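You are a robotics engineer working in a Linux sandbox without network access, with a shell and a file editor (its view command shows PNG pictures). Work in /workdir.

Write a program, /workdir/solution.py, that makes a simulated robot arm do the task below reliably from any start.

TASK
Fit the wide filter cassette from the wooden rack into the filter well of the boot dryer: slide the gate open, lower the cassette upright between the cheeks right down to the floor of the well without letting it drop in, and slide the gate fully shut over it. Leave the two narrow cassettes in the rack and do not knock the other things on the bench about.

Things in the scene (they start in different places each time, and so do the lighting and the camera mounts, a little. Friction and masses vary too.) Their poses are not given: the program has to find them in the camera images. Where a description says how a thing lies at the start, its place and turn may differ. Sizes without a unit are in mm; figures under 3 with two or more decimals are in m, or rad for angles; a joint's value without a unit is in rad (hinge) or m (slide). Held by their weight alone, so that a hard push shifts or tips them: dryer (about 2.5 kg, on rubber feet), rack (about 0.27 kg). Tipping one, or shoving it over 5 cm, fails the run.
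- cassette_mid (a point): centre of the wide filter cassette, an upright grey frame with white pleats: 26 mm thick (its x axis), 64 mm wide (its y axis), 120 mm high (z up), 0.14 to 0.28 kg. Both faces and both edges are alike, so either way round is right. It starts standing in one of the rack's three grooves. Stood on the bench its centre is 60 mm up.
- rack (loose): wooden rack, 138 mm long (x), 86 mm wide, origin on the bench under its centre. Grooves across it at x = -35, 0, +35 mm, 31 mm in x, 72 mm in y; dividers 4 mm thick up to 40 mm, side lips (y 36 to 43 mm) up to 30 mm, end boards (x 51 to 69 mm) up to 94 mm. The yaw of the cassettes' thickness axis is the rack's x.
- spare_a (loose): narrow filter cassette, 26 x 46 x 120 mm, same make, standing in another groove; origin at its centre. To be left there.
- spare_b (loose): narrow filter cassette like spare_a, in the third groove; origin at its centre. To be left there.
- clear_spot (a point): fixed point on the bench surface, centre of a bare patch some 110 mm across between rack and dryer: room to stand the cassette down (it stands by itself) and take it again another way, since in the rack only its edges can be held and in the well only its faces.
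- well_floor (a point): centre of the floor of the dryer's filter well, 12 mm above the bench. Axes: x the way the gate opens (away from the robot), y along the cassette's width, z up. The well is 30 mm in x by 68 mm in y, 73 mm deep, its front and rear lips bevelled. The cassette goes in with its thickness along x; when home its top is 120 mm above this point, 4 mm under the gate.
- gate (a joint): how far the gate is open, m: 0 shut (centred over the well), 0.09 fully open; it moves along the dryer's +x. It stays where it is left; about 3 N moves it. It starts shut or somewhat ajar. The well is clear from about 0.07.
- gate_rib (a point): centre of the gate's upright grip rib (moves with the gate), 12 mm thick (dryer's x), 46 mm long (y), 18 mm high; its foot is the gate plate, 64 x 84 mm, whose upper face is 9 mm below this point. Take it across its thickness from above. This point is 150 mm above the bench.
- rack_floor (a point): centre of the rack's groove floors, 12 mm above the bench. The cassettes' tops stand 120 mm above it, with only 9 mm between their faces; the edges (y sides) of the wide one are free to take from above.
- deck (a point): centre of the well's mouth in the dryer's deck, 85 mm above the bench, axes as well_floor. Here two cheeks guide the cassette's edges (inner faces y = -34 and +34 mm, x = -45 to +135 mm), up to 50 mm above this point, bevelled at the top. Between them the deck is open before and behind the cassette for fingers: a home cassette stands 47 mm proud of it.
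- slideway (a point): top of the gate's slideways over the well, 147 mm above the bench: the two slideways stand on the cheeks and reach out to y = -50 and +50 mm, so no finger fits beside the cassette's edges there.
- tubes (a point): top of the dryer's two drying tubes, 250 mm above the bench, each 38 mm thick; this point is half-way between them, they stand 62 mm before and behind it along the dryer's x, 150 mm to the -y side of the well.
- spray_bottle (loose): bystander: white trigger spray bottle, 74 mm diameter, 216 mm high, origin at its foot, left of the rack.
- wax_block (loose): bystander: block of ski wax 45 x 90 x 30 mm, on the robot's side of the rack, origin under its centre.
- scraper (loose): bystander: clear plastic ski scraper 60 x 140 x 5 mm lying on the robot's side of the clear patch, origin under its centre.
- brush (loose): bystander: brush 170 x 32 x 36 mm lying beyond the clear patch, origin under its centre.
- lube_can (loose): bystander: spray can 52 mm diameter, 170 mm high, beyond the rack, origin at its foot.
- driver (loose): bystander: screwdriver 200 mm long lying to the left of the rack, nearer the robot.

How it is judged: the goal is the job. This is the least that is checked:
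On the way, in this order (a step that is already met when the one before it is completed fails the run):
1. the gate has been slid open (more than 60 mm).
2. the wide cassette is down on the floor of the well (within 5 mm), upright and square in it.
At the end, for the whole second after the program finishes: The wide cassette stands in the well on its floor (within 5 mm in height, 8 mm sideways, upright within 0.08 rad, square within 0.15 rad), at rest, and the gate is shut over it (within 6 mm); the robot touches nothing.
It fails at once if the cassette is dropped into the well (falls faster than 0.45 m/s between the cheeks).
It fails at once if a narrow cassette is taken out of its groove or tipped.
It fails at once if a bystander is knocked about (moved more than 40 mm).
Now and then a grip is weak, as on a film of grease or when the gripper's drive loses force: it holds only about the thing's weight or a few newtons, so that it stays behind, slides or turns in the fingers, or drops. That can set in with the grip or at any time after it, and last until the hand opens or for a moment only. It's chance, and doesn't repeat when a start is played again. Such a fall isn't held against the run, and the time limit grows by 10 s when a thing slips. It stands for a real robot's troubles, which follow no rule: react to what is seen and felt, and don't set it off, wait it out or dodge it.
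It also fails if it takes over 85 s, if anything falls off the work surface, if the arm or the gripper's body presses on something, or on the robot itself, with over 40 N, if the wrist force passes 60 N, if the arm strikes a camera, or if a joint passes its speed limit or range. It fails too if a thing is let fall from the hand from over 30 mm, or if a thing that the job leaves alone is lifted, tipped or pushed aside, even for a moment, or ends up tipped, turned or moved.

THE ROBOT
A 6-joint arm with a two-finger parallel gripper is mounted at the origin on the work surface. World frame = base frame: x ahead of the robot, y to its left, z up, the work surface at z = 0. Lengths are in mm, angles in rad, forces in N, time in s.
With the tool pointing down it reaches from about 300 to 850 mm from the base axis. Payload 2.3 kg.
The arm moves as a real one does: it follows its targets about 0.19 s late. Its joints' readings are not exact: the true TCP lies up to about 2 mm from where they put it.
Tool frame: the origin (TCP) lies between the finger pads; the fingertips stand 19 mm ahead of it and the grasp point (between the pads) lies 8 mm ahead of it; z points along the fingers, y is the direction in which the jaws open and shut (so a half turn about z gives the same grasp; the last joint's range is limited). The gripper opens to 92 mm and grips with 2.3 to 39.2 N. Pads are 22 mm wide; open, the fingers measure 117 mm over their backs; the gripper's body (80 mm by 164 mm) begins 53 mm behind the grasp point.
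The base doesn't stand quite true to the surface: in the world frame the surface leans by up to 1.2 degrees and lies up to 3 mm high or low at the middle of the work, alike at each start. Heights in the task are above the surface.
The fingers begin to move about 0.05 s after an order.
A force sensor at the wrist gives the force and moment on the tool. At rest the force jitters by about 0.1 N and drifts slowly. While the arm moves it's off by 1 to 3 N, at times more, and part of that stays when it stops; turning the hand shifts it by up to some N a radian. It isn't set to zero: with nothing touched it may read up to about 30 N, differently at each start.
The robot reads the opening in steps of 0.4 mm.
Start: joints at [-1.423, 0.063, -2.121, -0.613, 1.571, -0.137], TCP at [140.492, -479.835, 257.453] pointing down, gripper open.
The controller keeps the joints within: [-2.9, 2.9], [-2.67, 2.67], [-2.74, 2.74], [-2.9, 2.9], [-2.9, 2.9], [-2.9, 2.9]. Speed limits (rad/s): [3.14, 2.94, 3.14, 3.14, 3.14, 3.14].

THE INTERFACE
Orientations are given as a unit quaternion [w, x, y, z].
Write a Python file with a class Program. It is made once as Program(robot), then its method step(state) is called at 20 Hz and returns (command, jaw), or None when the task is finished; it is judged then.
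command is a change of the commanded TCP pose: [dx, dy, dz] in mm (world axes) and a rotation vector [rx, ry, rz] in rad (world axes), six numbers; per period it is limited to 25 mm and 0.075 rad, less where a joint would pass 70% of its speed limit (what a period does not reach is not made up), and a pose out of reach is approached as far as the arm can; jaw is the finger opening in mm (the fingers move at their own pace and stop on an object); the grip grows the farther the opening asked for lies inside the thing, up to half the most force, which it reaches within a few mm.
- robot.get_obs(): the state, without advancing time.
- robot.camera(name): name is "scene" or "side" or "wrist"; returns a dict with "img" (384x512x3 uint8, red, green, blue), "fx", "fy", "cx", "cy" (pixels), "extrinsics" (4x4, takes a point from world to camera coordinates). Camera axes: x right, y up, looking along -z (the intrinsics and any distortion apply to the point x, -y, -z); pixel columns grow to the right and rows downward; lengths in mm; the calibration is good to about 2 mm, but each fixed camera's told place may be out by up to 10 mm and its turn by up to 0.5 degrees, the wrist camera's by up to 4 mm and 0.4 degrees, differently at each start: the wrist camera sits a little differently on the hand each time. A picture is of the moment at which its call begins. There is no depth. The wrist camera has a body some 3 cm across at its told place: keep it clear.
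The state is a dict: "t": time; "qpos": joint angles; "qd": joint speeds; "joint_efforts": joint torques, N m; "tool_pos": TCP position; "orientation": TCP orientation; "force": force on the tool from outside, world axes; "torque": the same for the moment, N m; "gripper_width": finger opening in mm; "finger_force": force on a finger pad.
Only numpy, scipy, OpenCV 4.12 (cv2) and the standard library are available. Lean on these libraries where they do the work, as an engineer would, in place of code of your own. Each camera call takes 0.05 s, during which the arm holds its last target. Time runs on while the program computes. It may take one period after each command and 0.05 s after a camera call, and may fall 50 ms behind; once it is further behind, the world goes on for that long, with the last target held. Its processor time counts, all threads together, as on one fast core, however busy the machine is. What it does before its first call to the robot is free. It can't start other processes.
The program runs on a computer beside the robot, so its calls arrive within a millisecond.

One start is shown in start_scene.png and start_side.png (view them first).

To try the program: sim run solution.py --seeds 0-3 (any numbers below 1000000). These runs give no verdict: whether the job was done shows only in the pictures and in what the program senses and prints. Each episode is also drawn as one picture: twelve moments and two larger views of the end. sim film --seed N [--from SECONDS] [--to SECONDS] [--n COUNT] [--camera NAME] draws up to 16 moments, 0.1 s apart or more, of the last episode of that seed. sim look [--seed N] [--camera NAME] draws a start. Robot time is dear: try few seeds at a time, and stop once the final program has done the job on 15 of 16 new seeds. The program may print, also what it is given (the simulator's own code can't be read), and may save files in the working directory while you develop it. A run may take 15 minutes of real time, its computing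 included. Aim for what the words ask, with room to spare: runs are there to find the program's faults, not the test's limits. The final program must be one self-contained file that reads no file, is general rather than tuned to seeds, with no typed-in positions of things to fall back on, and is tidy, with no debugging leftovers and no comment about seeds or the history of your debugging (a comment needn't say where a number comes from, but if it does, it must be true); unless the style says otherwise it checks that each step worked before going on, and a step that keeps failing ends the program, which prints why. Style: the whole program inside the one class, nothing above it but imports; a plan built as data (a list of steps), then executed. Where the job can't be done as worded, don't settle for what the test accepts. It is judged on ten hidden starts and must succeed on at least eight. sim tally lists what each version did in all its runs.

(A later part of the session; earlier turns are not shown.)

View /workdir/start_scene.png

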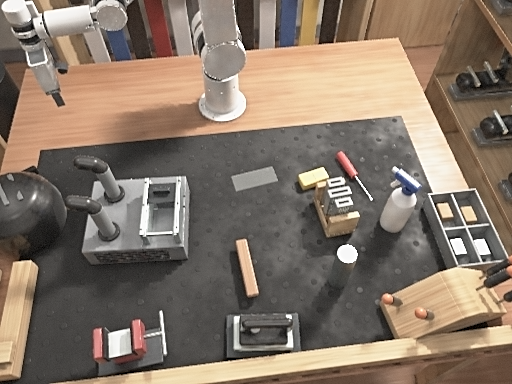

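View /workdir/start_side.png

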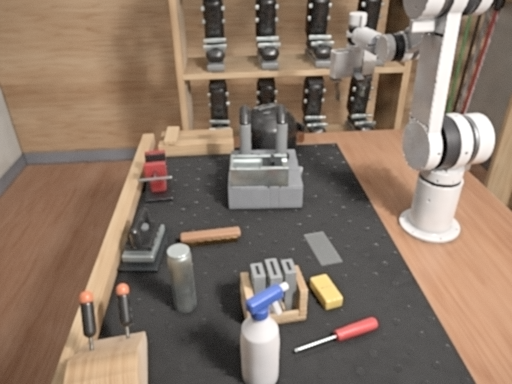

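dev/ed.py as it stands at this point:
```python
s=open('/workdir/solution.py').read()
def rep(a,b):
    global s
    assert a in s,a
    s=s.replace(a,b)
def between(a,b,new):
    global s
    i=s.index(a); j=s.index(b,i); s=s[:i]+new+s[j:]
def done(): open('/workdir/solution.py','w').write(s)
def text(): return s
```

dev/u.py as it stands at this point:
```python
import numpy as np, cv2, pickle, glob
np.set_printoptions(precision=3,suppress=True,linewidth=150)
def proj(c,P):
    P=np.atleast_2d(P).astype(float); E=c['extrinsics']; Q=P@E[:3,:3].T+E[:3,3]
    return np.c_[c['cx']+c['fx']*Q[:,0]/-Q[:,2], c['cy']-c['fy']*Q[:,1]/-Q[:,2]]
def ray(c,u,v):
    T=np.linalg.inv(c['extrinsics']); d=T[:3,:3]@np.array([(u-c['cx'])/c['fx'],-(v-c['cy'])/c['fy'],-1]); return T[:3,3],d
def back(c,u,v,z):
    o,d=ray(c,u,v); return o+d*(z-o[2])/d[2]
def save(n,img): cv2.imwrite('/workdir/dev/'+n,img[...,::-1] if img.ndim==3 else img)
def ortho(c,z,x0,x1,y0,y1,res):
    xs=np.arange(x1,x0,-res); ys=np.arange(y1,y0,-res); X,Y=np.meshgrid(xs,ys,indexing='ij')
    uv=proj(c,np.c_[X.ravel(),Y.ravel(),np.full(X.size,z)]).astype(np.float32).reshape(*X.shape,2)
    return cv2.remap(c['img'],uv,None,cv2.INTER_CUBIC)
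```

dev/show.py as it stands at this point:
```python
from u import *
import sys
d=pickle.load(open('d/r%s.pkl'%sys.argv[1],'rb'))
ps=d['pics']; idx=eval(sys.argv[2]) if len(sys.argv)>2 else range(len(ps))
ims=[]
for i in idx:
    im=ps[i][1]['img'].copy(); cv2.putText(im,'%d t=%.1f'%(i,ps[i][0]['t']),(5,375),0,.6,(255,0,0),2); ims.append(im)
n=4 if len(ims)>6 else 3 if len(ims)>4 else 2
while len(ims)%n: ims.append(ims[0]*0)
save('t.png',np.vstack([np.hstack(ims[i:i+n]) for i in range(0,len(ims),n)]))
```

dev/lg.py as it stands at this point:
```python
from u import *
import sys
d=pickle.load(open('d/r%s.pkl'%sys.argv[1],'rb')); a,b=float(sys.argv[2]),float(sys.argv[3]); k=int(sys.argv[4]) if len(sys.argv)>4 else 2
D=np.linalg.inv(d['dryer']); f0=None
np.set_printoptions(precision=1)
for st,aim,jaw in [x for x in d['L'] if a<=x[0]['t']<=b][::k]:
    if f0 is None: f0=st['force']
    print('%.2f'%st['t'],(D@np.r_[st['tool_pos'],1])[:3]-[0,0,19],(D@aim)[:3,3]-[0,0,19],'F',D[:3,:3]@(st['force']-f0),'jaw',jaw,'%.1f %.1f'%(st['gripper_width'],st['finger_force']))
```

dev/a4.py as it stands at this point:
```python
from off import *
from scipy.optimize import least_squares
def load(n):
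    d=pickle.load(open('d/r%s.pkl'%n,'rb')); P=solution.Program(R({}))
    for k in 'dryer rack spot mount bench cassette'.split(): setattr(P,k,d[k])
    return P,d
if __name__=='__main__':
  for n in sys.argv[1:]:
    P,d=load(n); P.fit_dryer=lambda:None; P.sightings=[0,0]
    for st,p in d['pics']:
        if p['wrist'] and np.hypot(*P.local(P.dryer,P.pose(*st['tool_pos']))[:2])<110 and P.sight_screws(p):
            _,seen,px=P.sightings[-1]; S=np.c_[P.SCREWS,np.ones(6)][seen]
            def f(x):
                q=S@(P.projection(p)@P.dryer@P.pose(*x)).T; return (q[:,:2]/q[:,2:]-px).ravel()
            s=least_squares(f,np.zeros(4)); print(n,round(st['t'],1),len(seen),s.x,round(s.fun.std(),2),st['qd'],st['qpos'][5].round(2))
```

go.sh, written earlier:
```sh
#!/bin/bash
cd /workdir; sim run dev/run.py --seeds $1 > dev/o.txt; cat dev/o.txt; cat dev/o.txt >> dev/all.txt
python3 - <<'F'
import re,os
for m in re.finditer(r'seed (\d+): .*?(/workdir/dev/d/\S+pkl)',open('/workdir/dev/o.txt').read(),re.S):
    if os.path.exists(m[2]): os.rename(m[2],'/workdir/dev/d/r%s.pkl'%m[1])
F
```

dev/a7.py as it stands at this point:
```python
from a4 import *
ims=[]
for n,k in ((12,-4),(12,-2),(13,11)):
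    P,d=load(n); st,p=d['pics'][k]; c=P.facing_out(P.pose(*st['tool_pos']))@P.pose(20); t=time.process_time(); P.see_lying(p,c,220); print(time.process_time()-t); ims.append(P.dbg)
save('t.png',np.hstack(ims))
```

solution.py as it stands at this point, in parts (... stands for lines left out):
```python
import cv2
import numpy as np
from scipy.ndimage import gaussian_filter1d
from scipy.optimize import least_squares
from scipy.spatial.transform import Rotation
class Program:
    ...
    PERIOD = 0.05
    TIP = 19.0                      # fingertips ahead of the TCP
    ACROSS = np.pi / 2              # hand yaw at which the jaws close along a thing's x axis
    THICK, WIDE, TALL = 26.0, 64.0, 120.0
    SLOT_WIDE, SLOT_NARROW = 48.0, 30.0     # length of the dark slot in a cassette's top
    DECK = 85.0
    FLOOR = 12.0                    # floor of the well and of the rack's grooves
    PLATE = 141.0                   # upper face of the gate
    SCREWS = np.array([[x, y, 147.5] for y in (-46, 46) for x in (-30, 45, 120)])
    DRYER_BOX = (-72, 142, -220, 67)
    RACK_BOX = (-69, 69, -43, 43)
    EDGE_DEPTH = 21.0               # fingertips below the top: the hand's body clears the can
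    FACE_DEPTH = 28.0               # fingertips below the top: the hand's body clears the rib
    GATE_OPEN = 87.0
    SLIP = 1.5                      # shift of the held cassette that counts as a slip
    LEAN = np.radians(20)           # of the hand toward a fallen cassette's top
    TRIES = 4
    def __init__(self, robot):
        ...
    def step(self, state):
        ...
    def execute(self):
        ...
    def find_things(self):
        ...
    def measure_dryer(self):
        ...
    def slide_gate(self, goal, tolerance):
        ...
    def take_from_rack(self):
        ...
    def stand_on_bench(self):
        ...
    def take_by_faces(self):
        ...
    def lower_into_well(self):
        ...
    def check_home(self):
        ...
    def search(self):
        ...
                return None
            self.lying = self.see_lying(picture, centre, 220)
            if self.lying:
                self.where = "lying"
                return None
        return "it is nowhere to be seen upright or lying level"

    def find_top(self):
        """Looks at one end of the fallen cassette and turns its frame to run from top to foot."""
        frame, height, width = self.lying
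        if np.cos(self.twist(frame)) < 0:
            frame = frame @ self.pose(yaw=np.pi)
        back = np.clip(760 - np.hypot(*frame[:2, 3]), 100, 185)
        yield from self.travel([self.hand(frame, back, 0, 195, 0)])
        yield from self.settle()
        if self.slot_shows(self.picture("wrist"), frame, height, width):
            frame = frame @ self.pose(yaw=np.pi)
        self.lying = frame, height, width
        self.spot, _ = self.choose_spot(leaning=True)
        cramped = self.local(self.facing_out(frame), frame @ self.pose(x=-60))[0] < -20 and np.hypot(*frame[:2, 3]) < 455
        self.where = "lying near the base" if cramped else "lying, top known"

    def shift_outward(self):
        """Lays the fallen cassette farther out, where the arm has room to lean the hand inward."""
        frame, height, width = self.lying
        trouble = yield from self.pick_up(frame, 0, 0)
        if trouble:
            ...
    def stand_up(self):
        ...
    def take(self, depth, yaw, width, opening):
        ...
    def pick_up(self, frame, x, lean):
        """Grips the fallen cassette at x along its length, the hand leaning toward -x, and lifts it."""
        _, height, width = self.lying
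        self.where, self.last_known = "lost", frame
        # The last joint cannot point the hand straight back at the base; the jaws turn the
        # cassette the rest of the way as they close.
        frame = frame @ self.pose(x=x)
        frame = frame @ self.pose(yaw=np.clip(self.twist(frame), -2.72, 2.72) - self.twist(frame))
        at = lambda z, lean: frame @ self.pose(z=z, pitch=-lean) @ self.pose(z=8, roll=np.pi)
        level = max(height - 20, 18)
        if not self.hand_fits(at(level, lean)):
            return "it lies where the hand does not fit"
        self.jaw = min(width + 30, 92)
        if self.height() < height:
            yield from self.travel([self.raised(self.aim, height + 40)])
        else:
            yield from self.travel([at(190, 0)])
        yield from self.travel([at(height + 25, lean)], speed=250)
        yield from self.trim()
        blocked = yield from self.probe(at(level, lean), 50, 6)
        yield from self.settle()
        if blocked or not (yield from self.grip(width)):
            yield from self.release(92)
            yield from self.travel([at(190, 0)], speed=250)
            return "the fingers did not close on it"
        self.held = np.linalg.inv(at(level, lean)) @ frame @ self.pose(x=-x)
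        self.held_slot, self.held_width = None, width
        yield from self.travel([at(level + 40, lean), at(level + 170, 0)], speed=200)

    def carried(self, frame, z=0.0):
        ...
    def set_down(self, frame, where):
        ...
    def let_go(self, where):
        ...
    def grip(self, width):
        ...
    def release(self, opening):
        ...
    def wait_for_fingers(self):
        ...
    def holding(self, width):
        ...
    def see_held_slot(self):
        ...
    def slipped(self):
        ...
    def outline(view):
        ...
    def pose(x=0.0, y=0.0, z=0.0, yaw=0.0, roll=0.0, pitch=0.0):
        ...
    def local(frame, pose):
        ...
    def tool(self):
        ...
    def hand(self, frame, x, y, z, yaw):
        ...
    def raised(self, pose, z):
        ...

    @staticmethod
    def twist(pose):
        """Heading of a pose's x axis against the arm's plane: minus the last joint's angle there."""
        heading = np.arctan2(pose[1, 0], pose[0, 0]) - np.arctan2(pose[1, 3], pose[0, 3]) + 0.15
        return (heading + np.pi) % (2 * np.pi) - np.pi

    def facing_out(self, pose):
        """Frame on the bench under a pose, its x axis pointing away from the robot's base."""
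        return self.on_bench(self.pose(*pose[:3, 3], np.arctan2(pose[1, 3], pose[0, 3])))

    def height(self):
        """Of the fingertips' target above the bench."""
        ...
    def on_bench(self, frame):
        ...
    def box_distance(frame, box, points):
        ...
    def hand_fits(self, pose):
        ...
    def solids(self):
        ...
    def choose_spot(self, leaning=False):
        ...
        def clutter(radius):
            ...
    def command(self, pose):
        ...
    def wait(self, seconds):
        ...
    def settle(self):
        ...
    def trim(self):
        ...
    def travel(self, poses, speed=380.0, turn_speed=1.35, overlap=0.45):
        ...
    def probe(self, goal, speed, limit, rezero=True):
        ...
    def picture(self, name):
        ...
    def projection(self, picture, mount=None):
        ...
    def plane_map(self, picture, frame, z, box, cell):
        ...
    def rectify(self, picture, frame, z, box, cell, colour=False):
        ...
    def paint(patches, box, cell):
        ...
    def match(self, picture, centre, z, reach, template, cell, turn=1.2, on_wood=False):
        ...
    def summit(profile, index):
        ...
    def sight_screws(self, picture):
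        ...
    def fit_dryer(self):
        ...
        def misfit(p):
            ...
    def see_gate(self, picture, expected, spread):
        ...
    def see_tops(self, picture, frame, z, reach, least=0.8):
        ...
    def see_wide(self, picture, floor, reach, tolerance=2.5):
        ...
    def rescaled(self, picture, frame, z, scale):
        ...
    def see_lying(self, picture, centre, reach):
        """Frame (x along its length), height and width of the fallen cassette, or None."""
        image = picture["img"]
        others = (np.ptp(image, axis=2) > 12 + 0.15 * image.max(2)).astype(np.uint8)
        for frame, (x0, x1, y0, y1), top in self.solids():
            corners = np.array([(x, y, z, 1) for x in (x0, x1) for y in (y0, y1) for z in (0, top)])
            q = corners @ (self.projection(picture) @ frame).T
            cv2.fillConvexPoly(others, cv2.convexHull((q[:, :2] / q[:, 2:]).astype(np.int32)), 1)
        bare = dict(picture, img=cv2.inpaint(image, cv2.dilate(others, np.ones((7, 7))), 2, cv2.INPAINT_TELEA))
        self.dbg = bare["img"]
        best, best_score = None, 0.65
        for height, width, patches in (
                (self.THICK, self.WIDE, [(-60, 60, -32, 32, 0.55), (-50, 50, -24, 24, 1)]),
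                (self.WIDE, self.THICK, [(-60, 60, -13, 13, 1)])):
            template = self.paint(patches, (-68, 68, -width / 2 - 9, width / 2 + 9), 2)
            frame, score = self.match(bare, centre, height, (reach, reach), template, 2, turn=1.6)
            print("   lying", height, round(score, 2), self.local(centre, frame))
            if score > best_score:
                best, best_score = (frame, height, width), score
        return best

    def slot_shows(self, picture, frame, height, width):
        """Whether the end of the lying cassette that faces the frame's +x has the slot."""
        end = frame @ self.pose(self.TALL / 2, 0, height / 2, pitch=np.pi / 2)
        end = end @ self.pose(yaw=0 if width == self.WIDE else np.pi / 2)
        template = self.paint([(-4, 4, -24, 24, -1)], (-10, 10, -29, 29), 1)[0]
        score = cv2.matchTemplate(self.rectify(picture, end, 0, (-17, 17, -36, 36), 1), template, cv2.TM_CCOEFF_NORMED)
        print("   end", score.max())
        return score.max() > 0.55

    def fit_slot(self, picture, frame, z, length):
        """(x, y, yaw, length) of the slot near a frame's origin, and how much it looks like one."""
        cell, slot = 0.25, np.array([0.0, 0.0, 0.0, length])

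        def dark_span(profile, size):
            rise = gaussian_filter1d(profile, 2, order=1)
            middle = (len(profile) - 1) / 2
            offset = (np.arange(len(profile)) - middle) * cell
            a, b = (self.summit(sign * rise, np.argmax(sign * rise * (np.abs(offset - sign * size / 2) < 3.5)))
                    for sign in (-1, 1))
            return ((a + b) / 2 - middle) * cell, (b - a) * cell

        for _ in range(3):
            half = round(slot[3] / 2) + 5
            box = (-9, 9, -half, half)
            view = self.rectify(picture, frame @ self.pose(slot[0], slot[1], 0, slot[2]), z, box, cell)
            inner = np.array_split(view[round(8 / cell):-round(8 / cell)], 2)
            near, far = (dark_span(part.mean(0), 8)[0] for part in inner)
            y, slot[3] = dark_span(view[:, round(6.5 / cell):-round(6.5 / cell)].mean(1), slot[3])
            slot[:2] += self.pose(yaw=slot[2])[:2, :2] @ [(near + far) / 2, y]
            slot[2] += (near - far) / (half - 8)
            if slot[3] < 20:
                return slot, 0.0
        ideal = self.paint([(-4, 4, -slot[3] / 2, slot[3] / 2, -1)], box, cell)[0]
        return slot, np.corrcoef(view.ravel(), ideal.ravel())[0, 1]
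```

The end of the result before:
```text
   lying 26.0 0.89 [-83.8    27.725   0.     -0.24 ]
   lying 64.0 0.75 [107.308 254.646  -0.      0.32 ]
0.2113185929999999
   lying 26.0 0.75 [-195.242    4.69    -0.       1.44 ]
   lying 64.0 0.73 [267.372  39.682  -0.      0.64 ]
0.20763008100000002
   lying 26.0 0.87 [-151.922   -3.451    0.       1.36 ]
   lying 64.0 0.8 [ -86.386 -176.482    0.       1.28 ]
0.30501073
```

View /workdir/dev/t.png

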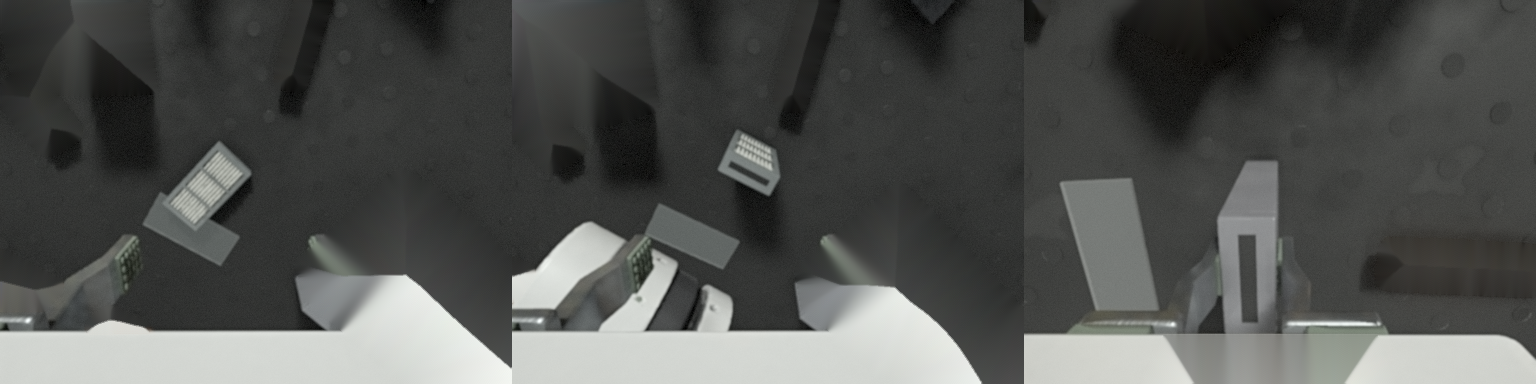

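```bash
cd /workdir/dev; python3 - <<'E'
from ed import *
between("        bare = dict(picture","    def slot_shows",'''        others[225:, :165] = others[225:, 295:] = others[305:] = 1      # the open hand
        others = cv2.dilate(others, np.ones((7, 7))) > 0
        grey = cv2.cvtColor(image, cv2.COLOR_RGB2GRAY)
        pleats = cv2.GaussianBlur(cv2.absdiff(grey, cv2.medianBlur(grey, 5)), (0, 0), 1.5)
        for height, width, shade, level, half in (
                (self.THICK, self.WIDE, pleats, 3, (50, 23)),
                (self.WIDE, self.THICK, grey, int(np.median(grey[~others])) + 20, (60, 13))):
            shade = np.where(others, level, np.maximum(shade, level)).astype(np.uint8)
            template = self.paint([(-half[0], half[0], -half[1], half[1], 1)],
                                  (-70, 70, -half[1] - 13, half[1] + 13), 2)
            frame, score = self.match(dict(picture, img=cv2.merge([shade] * 3)), centre, height,
                                      (reach, reach), template, 2, turn=1.6)
            print("   lying", height, round(score, 2), self.local(centre, frame))
            self.dbg = (self.dbg + [shade]) if isinstance(self.dbg, list) else [shade]
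            if score > 0.75:
                return frame, height, width

''')
done()
E
sed -i 's/ims.append(P.dbg)/ims+=P.dbg/; s/t=time.process_time(); P.see/P.dbg=None; t=time.process_time(); P.see/; s/np.hstack(ims))/np.hstack([cv2.normalize(i,None,0,255,cv2.NORM_MINMAX) for i in ims]))/; s/,(13,11))/)/' a7.py; python3 a7.py;  echo "(2,1.75,0.5,1.5)" > inject.txt; ./go.sh 12-13 | grep -v "/workdir\|dryer \[\|slip 1\|slip 0.9"
```

View /workdir/dev/t.png

```text
   lying 26.0 0.77 [-83.563  28.697   0.     -0.24 ]
0.186659232
   lying 26.0 0.48 [-29.179 -10.937   0.      1.2  ]
   lying 64.0 0.68 [-157.903   16.948    0.      -1.6  ]
0.3119625719999999
seed 12: ran (64.33 s, 1.82 s of it while the program computed)
  peaks (forces smoothed over 0.04 s; joint_speed as a share of its limit): {'wrist_N': 15.28, 'joint_speed': 0.49}
  printed:
      0.1 s  find the dryer and the rack: done
       gate 9.0
      6.1 s  measure the dryer: done
       gate 87.0
     10.9 s  open the gate: done
       tops [(array([31.323,  6.858, -0.111]), 30.0), (array([-39.141,  14.57 ,  -0.107]), 48.1), (array([-3.96 , 10.719, -0.106]), 29.7)]
       tops [(array([35.016, -0.027, -0.003]), 29.6), (array([-34.981,   0.03 ,   0.001]), 47.5), (array([-0.034, -0.006,  0.002]), 29.3)]
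       weak 16.37 12.0
       slip 0.52 [ 3.   -1.25]
       slip 0.52 [ 3.   -1.25]
     20.3 s  take the cassette from the rack: it slipped in the fingers
       tops [(array([34.919, -0.006, -0.008]), 29.6), (array([-35.047,  -0.803,   0.007]), 47.5), (array([-0.127,  0.061,  0.002]), 29.4)]
     25.1 s  take the cassette from the rack: done
     27.6 s  stand it on the bench: it fell from the fingers
       tops [(array([52.179, 71.448,  0.24 ]), 30.1), (array([17.177, 62.875,  0.238]), 30.1)]
       tops [(array([53.731, 59.159,  0.241]), 22.6), (array([27.542, 52.739,  0.238]), 22.6)]
       lying 26.0 0.41 [ -17.875 -100.375   -0.      -1.44 ]
       lying 64.0 0.81 [ 31.696 -96.338  -0.     -1.36 ]
     29.7 s  search for the cassette: done
       end 0.49809077
     32.3 s  tell the fallen cassette's top: done
     46.3 s  stand it up: done
       tops []
     47.4 s  take it by its faces: it is not standing where it was left
       tops []
       tops [(array([ 30.466, 175.209,   0.521]), 22.9)]
       lying 26.0 0.45 [258.626 -59.088   0.      0.64 ]
       lying 64.0 0.7 [-134.476   15.962    0.       1.52 ]
       tops []
       tops []
       lying 26.0 0.42 [282.174 -73.97    0.      0.64 ]
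       lying 64.0 0.66 [-118.497   15.15     0.       1.52 ]
       tops []
       tops []
       lying 26.0 0.55 [-53.89  266.497   0.     -0.88 ]
       lying 64.0 0.64 [-155.029  173.679    0.      -1.12 ]
     51.1 s  search for the cassette: it is nowhere to be seen upright or lying level
       tops []
       tops [(array([ 30.492, 174.925,   0.514]), 22.8)]
       lying 26.0 0.39 [250.827 -76.613   0.      1.04 ]
       lying 64.0 0.7 [-134.476   15.962    0.       1.52 ]
       tops []
       tops []
       lying 26.0 0.4 [283.029 -58.373  -0.      0.64 ]
       lying 64.0 0.66 [-118.497   15.15     0.       1.52 ]
       tops []
       tops []
       lying 26.0 0.55 [-53.89  266.497   0.     -0.88 ]
       lying 64.0 0.64 [-154.157  171.879    0.      -1.12 ]
     54.9 s  search for the cassette: it is nowhere to be seen upright or lying level
       tops []
       tops [(array([ 30.485, 174.931,   0.515]), 22.8)]
       lying 26.0 0.35 [-78.348 160.672   0.      1.04 ]
       lying 64.0 0.7 [-134.476   15.962    0.       1.52 ]
       tops []
       tops []
       lying 26.0 0.53 [291.292 -75.004  -0.      0.72 ]
       lying 64.0 0.66 [-118.497   15.15     0.       1.52 ]
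       tops []
       tops []
       lying 26.0 0.54 [-53.89  266.497   0.     -0.88 ]
       lying 64.0 0.64 [-155.029  173.679    0.      -1.12 ]
     58.9 s  search for the cassette: it is nowhere to be seen upright or lying level
       tops []
       tops [(array([ 30.46 , 174.987,   0.516]), 22.8)]
       lying 26.0 0.41 [252.758 -68.574   0.      0.8  ]
       lying 64.0 0.7 [-134.476   15.962    0.       1.52 ]
       tops []
       tops []
       lying 26.0 0.35 [255.834 -85.502   0.      0.8  ]
       lying 64.0 0.66 [-118.497   15.15     0.       1.52 ]
       tops []
       tops []
       lying 26.0 0.55 [-53.89  266.497   0.     -0.88 ]
       lying 64.0 0.64 [-154.157  171.879    0.      -1.12 ]
     62.7 s  search for the cassette: it is nowhere to be seen upright or lying level
    Giving up, cannot search for the cassette: it is nowhere to be seen upright or lying level
seed 13: ran (51.83 s, 0.08 s of it while the program computed)
  peaks (forces smoothed over 0.04 s; joint_speed as a share of its limit): {'wrist_N': 13.27, 'joint_speed': 0.63}
  printed:
      0.1 s  find the dryer and the rack: done
       gate 1.5
      6.0 s  measure the dryer: done
       gate 87.0
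     10.9 s  open the gate: done
       tops [(array([37.377, -0.531, -0.026]), 30.1), (array([ 2.092,  0.466, -0.024]), 48.2), (array([-33.152,   1.343,  -0.031]), 29.7)]
       tops [(array([35.007, -0.003,  0.001]), 29.8), (array([-0.015,  0.04 ,  0.003]), 47.8), (array([-34.992,  -0.041,  -0.004]), 29.4)]
     16.9 s  take the cassette from the rack: done
     21.0 s  stand it on the bench: done
       tops [(array([ 1.   , -0.652, -0.002]), 47.7)]
     27.8 s  take it by its faces: done
     30.3 s  lower it into the well: it fell from the fingers
       tops [(array([  9.916, 175.808,   0.321]), 30.5), (array([ -9.369, -10.792,  -0.234]), 46.3)]
     31.8 s  search for the cassette: done
       tops [(array([-0.373, -1.475, -0.001]), 47.7)]
     37.9 s  take it by its faces: done
     44.3 s  lower it into the well: done
       tops [(array([ 1.137, -0.682, -0.001]), 47.3)]
     45.4 s  see that it is home: done
       gate 0.0
     50.3 s  shut the gate: done
2 run
```

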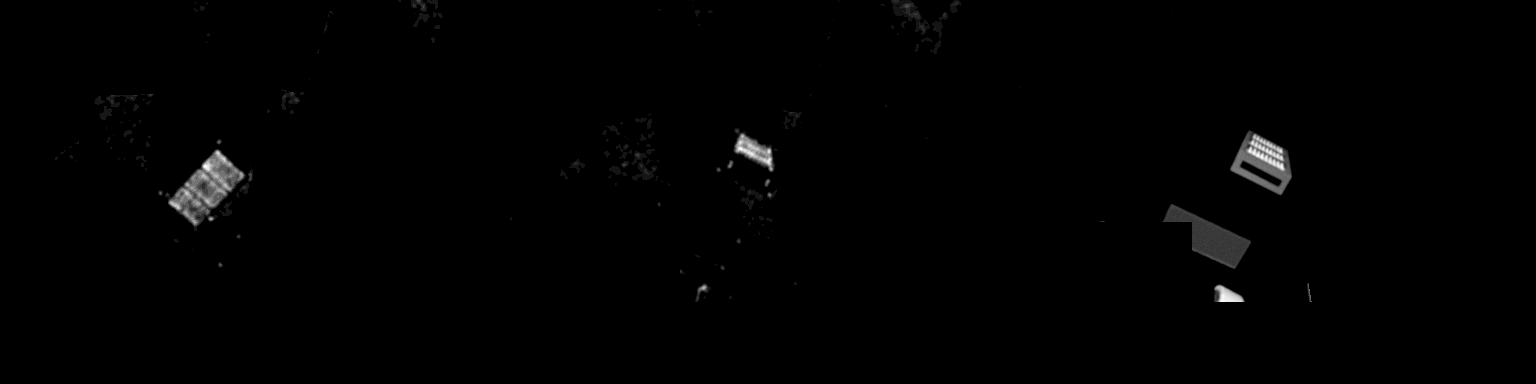

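```bash
cd /workdir/dev; python3 -c "
from u import *
d=pickle.load(open('d/r12.pkl','rb')); print([(i,round(s['t'],1)) for i,(s,p) in enumerate(d['pics'])])"; python3 show.py 12 "[6,7,13,14,15,16]"; python3 lg.py 12 15.5 20 2
```

View /workdir/dev/t.png

```text
[(0, 0.1), (1, 3.1), (2, 6.1), (3, 10.9), (4, 13.3), (5, 15.9), (6, 16.4), (7, 17.0), (8, 17.4), (9, 21.3), (10, 23.9), (11, 24.4), (12, 25.1), (13, 29.7), (14, 32.3), (15, 47.4), (16, 48.9), (17, 49.6), (18, 51.1), (19, 52.7), (20, 53.4), (21, 54.9), (22, 56.5), (23, 57.3), (24, 58.9), (25, 60.4), (26, 61.2), (27, 62.7), (28, 62.9), (29, 62.9), (30, 63.0)]
15.52 [-25.9 462.5 113.6] [-25.8 462.9 113.7] F [0. 0. 0.] jaw 50.0 85.2 0.0
15.62 [-25.9 462.5 113.4] [-25.8 462.9 113.7] F [0.  0.1 0. ] jaw 50.0 73.9 0.0
15.72 [-25.9 462.5 113.3] [-25.8 462.9 113.7] F [-0.1  0.   0.1] jaw 50.0 63.8 19.6
15.82 [-25.9 462.5 113.3] [-25.8 462.9 113.7] F [-0.3  0.2  0.2] jaw 50.0 63.8 19.6
15.97 [-25.9 462.5 113.3] [-25.8 462.9 117.5] F [-0.4  0.2  0. ] jaw 50.0 63.8 19.6
16.07 [-25.9 462.5 113.3] [-25.8 462.9 121.7] F [0.3 0.1 0.5] jaw 50.0 63.8 19.6
16.17 [-26.7 462.  114.4] [-25.8 462.9 121.7] F [ 0.1  0.1 -2.3] jaw 50.0 63.8 19.6
16.27 [-26.  462.4 118.9] [-25.8 462.9 121.7] F [-0.2  0.1 -1.2] jaw 50.0 63.8 19.6
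16.37 [-25.4 462.8 121.7] [-25.8 462.9 123.2] F [ 0.   0.2 -0.9] jaw 50.0 63.8 12.0
16.52 [-25.8 462.7 121.5] [-25.8 462.9 132.9] F [-0.   0.1 -1.8] jaw 50.0 63.8 19.6
16.62 [-26.7 462.2 121.9] [-25.5 463.2 144.3] F [ 0.3  0.5 -2.3] jaw 50.0 63.8 19.6
16.72 [-26.9 462.  128.5] [-24.2 464.5 153.7] F [ 1.1 -0.3 -2.3] jaw 50.0 63.8 19.6
16.82 [-25.6 463.  140.6] [-23.8 465.  156.7] F [-0.7  0.1 -1. ] jaw 50.0 63.8 19.6
16.92 [-23.8 464.4 151.7] [-23.8 465.  156.7] F [ 0.1  0.1 -0.5] jaw 50.0 63.8 19.6
17.02 [-22.9 465.2 156.9] [-24.1 464.6 155.4] F [ 0.1  0.  -1.1] jaw 50.0 63.8 19.6
17.17 [-23.8 464.7 156. ] [-25.7 463.1 149.4] F [-0.1 -0.1 -1.9] jaw 50.0 63.8 19.6
17.27 [-23.9 464.7 154.9] [-25.8 462.9 147.4] F [ 0.2 -0.1 -1.7] jaw 50.0 63.8 19.6
17.37 [-25.2 464.  151.1] [-25.8 462.9 145.7] F [ 0.1  0.3 -1.7] jaw 50.0 63.8 19.6
17.52 [-26.9 463.1 145.5] [-25.8 462.9 145.7] F [-0.2 -0.  -1.6] jaw 50.0 63.8 19.6
17.62 [-26.4 463.  145. ] [-25.8 462.9 145.7] F [ 0.1 -0.  -1.7] jaw 50.0 63.8 19.6
17.72 [-26.  463.  145.3] [-25.8 462.9 144.3] F [-0.  -0.4 -1.5] jaw 50.0 63.8 19.6
17.82 [-25.7 463.  145.5] [-25.8 462.9 142.8] F [-0.1 -0.3 -1.5] jaw 50.0 63.8 19.6
17.92 [-25.6 462.9 144.8] [-25.8 462.9 141.3] F [-0.1 -0.2 -1.1] jaw 50.0 63.8 19.6
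18.02 [-25.8 462.8 143. ] [-25.8 462.9 139.8] F [ 0.2 -0.1 -1.4] jaw 50.0 63.8 19.6
18.12 [-25.9 462.7 141.2] [-25.8 462.9 138.3] F [-0.1 -0.5 -1.7] jaw 50.0 63.8 19.6
18.22 [-25.9 462.7 139.7] [-25.8 462.9 136.8] F [ 0.1  0.  -1.1] jaw 50.0 63.8 19.6
18.32 [-25.9 462.7 138.3] [-25.8 462.9 135.4] F [ 0.1  0.1 -1.4] jaw 50.0 63.8 19.6
18.42 [-25.9 462.7 136.9] [-25.8 462.9 133.9] F [ 0.  -0.  -1.5] jaw 50.0 63.8 19.6
18.52 [-25.9 462.7 135.4] [-25.8 462.9 132.4] F [ 0.  -0.  -1.6] jaw 50.0 63.8 19.6
18.62 [-25.9 462.7 133.9] [-25.8 462.9 130.9] F [-0.2 -0.4 -1.5] jaw 50.0 63.8 19.6
18.72 [-25.9 462.7 132.4] [-25.8 462.9 129.4] F [ 0.2  0.2 -1.2] jaw 50.0 63.8 19.6
18.82 [-25.9 462.7 131. ] [-25.8 462.9 128. ] F [ 0.   0.3 -1.1] jaw 50.0 63.8 19.6
18.92 [-25.9 462.7 129.5] [-25.8 462.9 126.5] F [ 0.1 -0.2 -1.1] jaw 50.0 63.8 19.6
19.02 [-25.9 462.7 128. ] [-25.8 462.9 125. ] F [-0.  -0.1 -1.5] jaw 50.0 63.8 19.6
19.12 [-25.9 462.7 126.5] [-25.8 462.9 123.5] F [-0.2 -0.1 -1.3] jaw 50.0 63.8 19.6
19.22 [-25.9 462.7 125. ] [-25.8 462.9 122. ] F [-0.1  0.5 -1.2] jaw 50.0 63.8 19.6
19.32 [-25.9 462.7 123.6] [-25.8 462.9 120.6] F [ 0.1  0.2 -1.3] jaw 50.0 63.8 19.6
19.42 [-25.9 462.7 122.1] [-25.8 462.9 119.1] F [ 0.3  0.  -1.5] jaw 50.0 63.8 19.6
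19.52 [-25.9 462.7 120.6] [-25.8 462.9 117.6] F [-0.1  0.1 -1.6] jaw 50.0 63.8 19.6
19.62 [-25.5 463.  119.7] [-25.8 462.9 119.7] F [-1.1 -0.7  6.2] jaw 50.0 63.8 19.6
19.72 [-24.8 463.5 119.7] [-25.8 462.9 119.7] F [-2.3 -1.9 12.6] jaw 50.0 63.8 19.6
19.82 [-24.9 463.5 119.7] [-25.8 462.9 119.7] F [-1.9 -1.5  6.7] jaw 50.0 63.8 19.6
19.92 [-25.1 463.3 119.7] [-25.8 462.9 119.7] F [-1.1 -1.3  4.5] jaw 84.0 63.8 19.6
```

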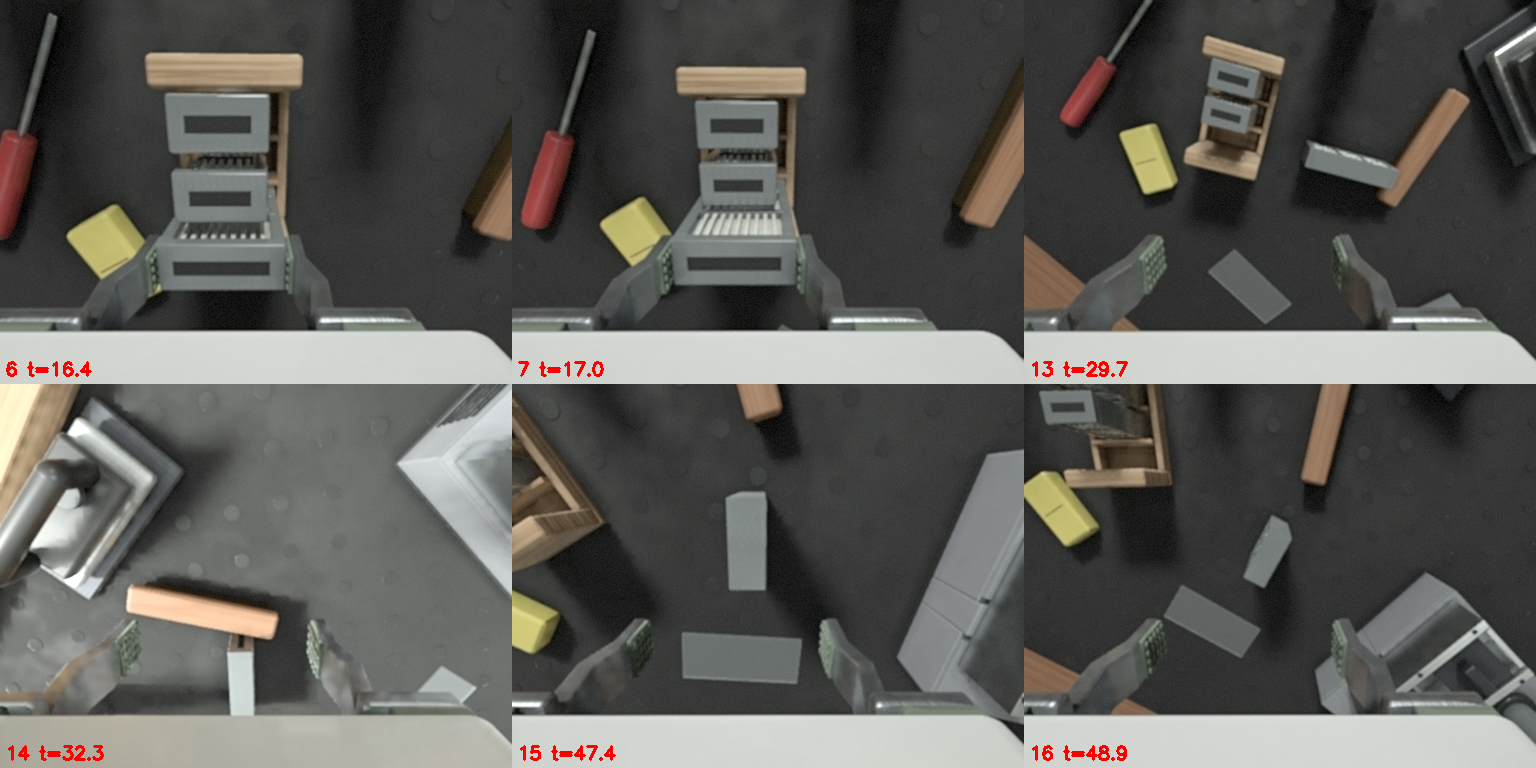

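```bash
cd /workdir/dev; python3 - <<'E'
from ed import *
between("    def find_top","        self.lying = frame, height, width\n        self.spot",'''    def find_top(self):
        """Looks for the slot on the fallen cassette's ends and turns its frame to run from top to foot."""
        frame, height, width = self.lying
        ends = sorted((frame, frame @ self.pose(yaw=np.pi)), key=lambda end: abs(self.twist(end)))
        scores = [0.0, 0.45]
        for index, end in enumerate(ends):
            reach = np.hypot(*end[:2, 3])
            back = np.clip(reach - 320 if index else 760 - reach, 100, 185)
            yield from self.travel([self.hand(self.within_twist(end @ self.pose(x=back)), 0, 0, 195, 0)])
            yield from self.settle()
            scores[index] = self.slot_score(self.picture("wrist"), end, height, width)
            if not 0.3 < scores[0] < 0.65:
                break
        frame = ends[np.argmin(scores)]
''')
rep('''        # The last joint cannot point the hand straight back at the base; the jaws turn the
        # cassette the rest of the way as they close.
        frame = frame @ self.pose(x=x)
        frame = frame @ self.pose(yaw=np.clip(self.twist(frame), -2.72, 2.72) - self.twist(frame))
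''','''        frame = self.within_twist(frame @ self.pose(x=x))       # closing, the jaws square the cassette up
''')
rep('''    def facing_out(''','''    def within_twist(self, frame):
        """The frame, turned as little as it takes for the hand to be able to head along its x axis."""
        return frame @ self.pose(yaw=np.clip(self.twist(frame), -2.72, 2.72) - self.twist(frame))

    def facing_out(''')
between("    def slot_shows","    def fit_slot",'''    def slot_score(self, picture, frame, height, width):
        """How clearly the end of the lying cassette that faces the frame's +x shows the slot."""
        end = frame @ self.pose(self.TALL / 2, 0, height / 2, pitch=np.pi / 2)
        if width == self.WIDE:
            slot, box = (-4, 4, -24, 24, -1), (-10, 10, -29, 29)
        else:
            slot, box = (-24, 24, -4, 4, -1), (-29, 5, -10, 10)     # the upper half is seldom hidden
        view = self.rectify(picture, end, 0, np.add(box, (-8, 8, -6, 6)), 1)
        score = cv2.matchTemplate(view, self.paint([slot], box, 1)[0], cv2.TM_CCOEFF_NORMED).max()
        print("   end", score)
        return score

''')
between("        pleats = cv2","    def slot_score",'''        pleats = cv2.GaussianBlur(cv2.absdiff(grey, cv2.medianBlur(grey, 5)), (0, 0), 1.5)
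        best, best_margin = None, 0.0
        for height, width, shade, level, half, least in (
                (self.THICK, self.WIDE, np.minimum(pleats, 12), 4, (52, 25), 0.68),
                (self.WIDE, self.THICK, grey, int(np.median(grey[~others])) + 20, (60, 13), 0.75)):
            shade = np.where(others, level, np.maximum(shade, level)).astype(np.uint8)
            template = self.paint([(-half[0], half[0], -half[1], half[1], 1)],
                                  (-70, 70, -half[1] - 13, half[1] + 13), 2)
            frame, score = self.match(dict(picture, img=cv2.merge([shade] * 3)), centre, height,
                                      (reach, reach), template, 2, turn=1.6)
            print("   lying", height, round(score, 2), self.local(centre, frame))
            if score - least > best_margin:
                best, best_margin = (frame, height, width), score - least
        return best

''')
done()
E
cat > a7.py <<'E'
from a4 import *
P,d=load(12)
for k in (13,16):
    st,p=d['pics'][k]; c=P.facing_out(P.pose(*st['tool_pos']))@P.pose(20); r=P.see_lying(p,c,220)
    if k==13:
        for f in (r[0],r[0]@P.pose(yaw=np.pi)): P.slot_score(d['pics'][14][1],f,*r[1:])
E
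python3 a7.py; cp d/r12.pkl d/edge12.pkl; F='grep -v /workdir\|dryer.\[\|slip.1\|slip.0.9\|tops\|gate.[0-9]'; echo "(2,2.0,0.5,1.5)" > inject.txt; ./go.sh 12,14,15 | $F
```

```text
   lying 26.0 0.26 [242.952  21.802  -0.      0.8  ]
   lying 64.0 0.81 [ 31.278 -94.382  -0.     -1.36 ]
   end 0.88841677
   end -0.048547644
   lying 26.0 0.21 [257.608 -69.964  -0.      0.72 ]
   lying 64.0 0.7 [-132.479   15.86    -0.       1.52 ]
seed 12: ran (52.33 s, 0.12 s of it while the program computed)
  peaks (forces smoothed over 0.04 s; joint_speed as a share of its limit): {'wrist_N': 14.2, 'joint_speed': 0.62}
  printed:
      0.1 s  find the dryer and the rack: done
      5.9 s  measure the dryer: done
     10.7 s  open the gate: done
     16.9 s  take the cassette from the rack: done
     21.2 s  stand it on the bench: done
     27.9 s  take it by its faces: done
     30.7 s  lower it into the well: it fell from the fingers
     32.2 s  search for the cassette: done
     38.5 s  take it by its faces: done
     44.8 s  lower it into the well: done
     45.9 s  see that it is home: done
     50.8 s  shut the gate: done
seed 14: ran (69.62 s, 0.77 s of it while the program computed)
  peaks (forces smoothed over 0.04 s; joint_speed as a share of its limit): {'wrist_N': 13.25, 'joint_speed': 0.59}
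  printed:
      0.1 s  find the dryer and the rack: done
      6.0 s  measure the dryer: done
     10.7 s  open the gate: done
     17.5 s  take the cassette from the rack: done
     22.0 s  stand it on the bench: done
     28.7 s  take it by its faces: done
     31.3 s  lower it into the well: it fell from the fingers
       lying 26.0 0.82 [-106.774  -44.487   -0.      -0.08 ]
       lying 64.0 0.59 [-93.824  63.736   0.      1.28 ]
     33.2 s  search for the cassette: done
       end 0.32974645
       end 0.6184399
     38.3 s  tell the fallen cassette's top: done
     38.3 s  shift it away from the base: it lies where the hand does not fit
       lying 26.0 0.94 [1.029 1.208 0.    0.08 ]
       lying 64.0 0.55 [-12.267  99.609  -0.      1.36 ]
     42.9 s  search for the cassette: done
       end 0.35868067
       end 0.45661858
     48.2 s  tell the fallen cassette's top: done
     48.2 s  shift it away from the base: it lies where the hand does not fit
       lying 26.0 0.94 [ 1.189 -0.785  0.     0.08 ]
       lying 64.0 0.56 [-12.267  99.609   0.      1.36 ]
     52.8 s  search for the cassette: done
       end 0.34029686
       end 0.43240935
     58.1 s  tell the fallen cassette's top: done
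     58.1 s  shift it away from the base: it lies where the hand does not fit
       lying 26.0 0.94 [-0.805 -0.945  0.     0.08 ]
       lying 64.0 0.56 [-12.267  99.609  -0.      1.36 ]
     62.8 s  search for the cassette: done
       end 0.35142916
       end 0.4518812
     68.1 s  tell the fallen cassette's top: done
     68.1 s  shift it away from the base: it lies where the hand does not fit
    Giving up, cannot shift it away from the base: it lies where the hand does not fit
seed 15: ran (50.33 s, 0.13 s of it while the program computed)
  peaks (forces smoothed over 0.04 s; joint_speed as a share of its limit): {'wrist_N': 8.6, 'joint_speed': 0.44}
  printed:
      0.1 s  find the dryer and the rack: done
      6.6 s  measure the dryer: done
     11.2 s  open the gate: done
       weak 16.93 11.2
       weak 16.98 11.0
       weak 17.03 11.0
       weak 17.08 11.0
       weak 17.13 11.0
       weak 17.18 11.0
       weak 17.23 11.0
       weak 17.28 11.0
       slip 0.24 [-0.5  0.5]
       weak 17.33 11.0
       weak 17.43 11.0
       weak 17.48 11.0
       weak 17.53 11.0
       weak 17.58 11.0
       weak 17.63 11.0
       weak 17.68 11.0
       weak 17.73 11.0
       weak 17.78 11.0
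       weak 17.83 11.0
       weak 17.88 11.0
       weak 17.93 11.0
       weak 17.98 11.0
     19.0 s  take the cassette from the rack: it did not come up with the fingers
     23.7 s  take the cassette from the rack: done
     26.5 s  stand it on the bench: it fell from the fingers
     28.8 s  search for the cassette: done
     34.9 s  take it by its faces: done
     42.8 s  lower it into the well: done
     44.0 s  see that it is home: done
     48.8 s  shut the gate: done
3 run
```

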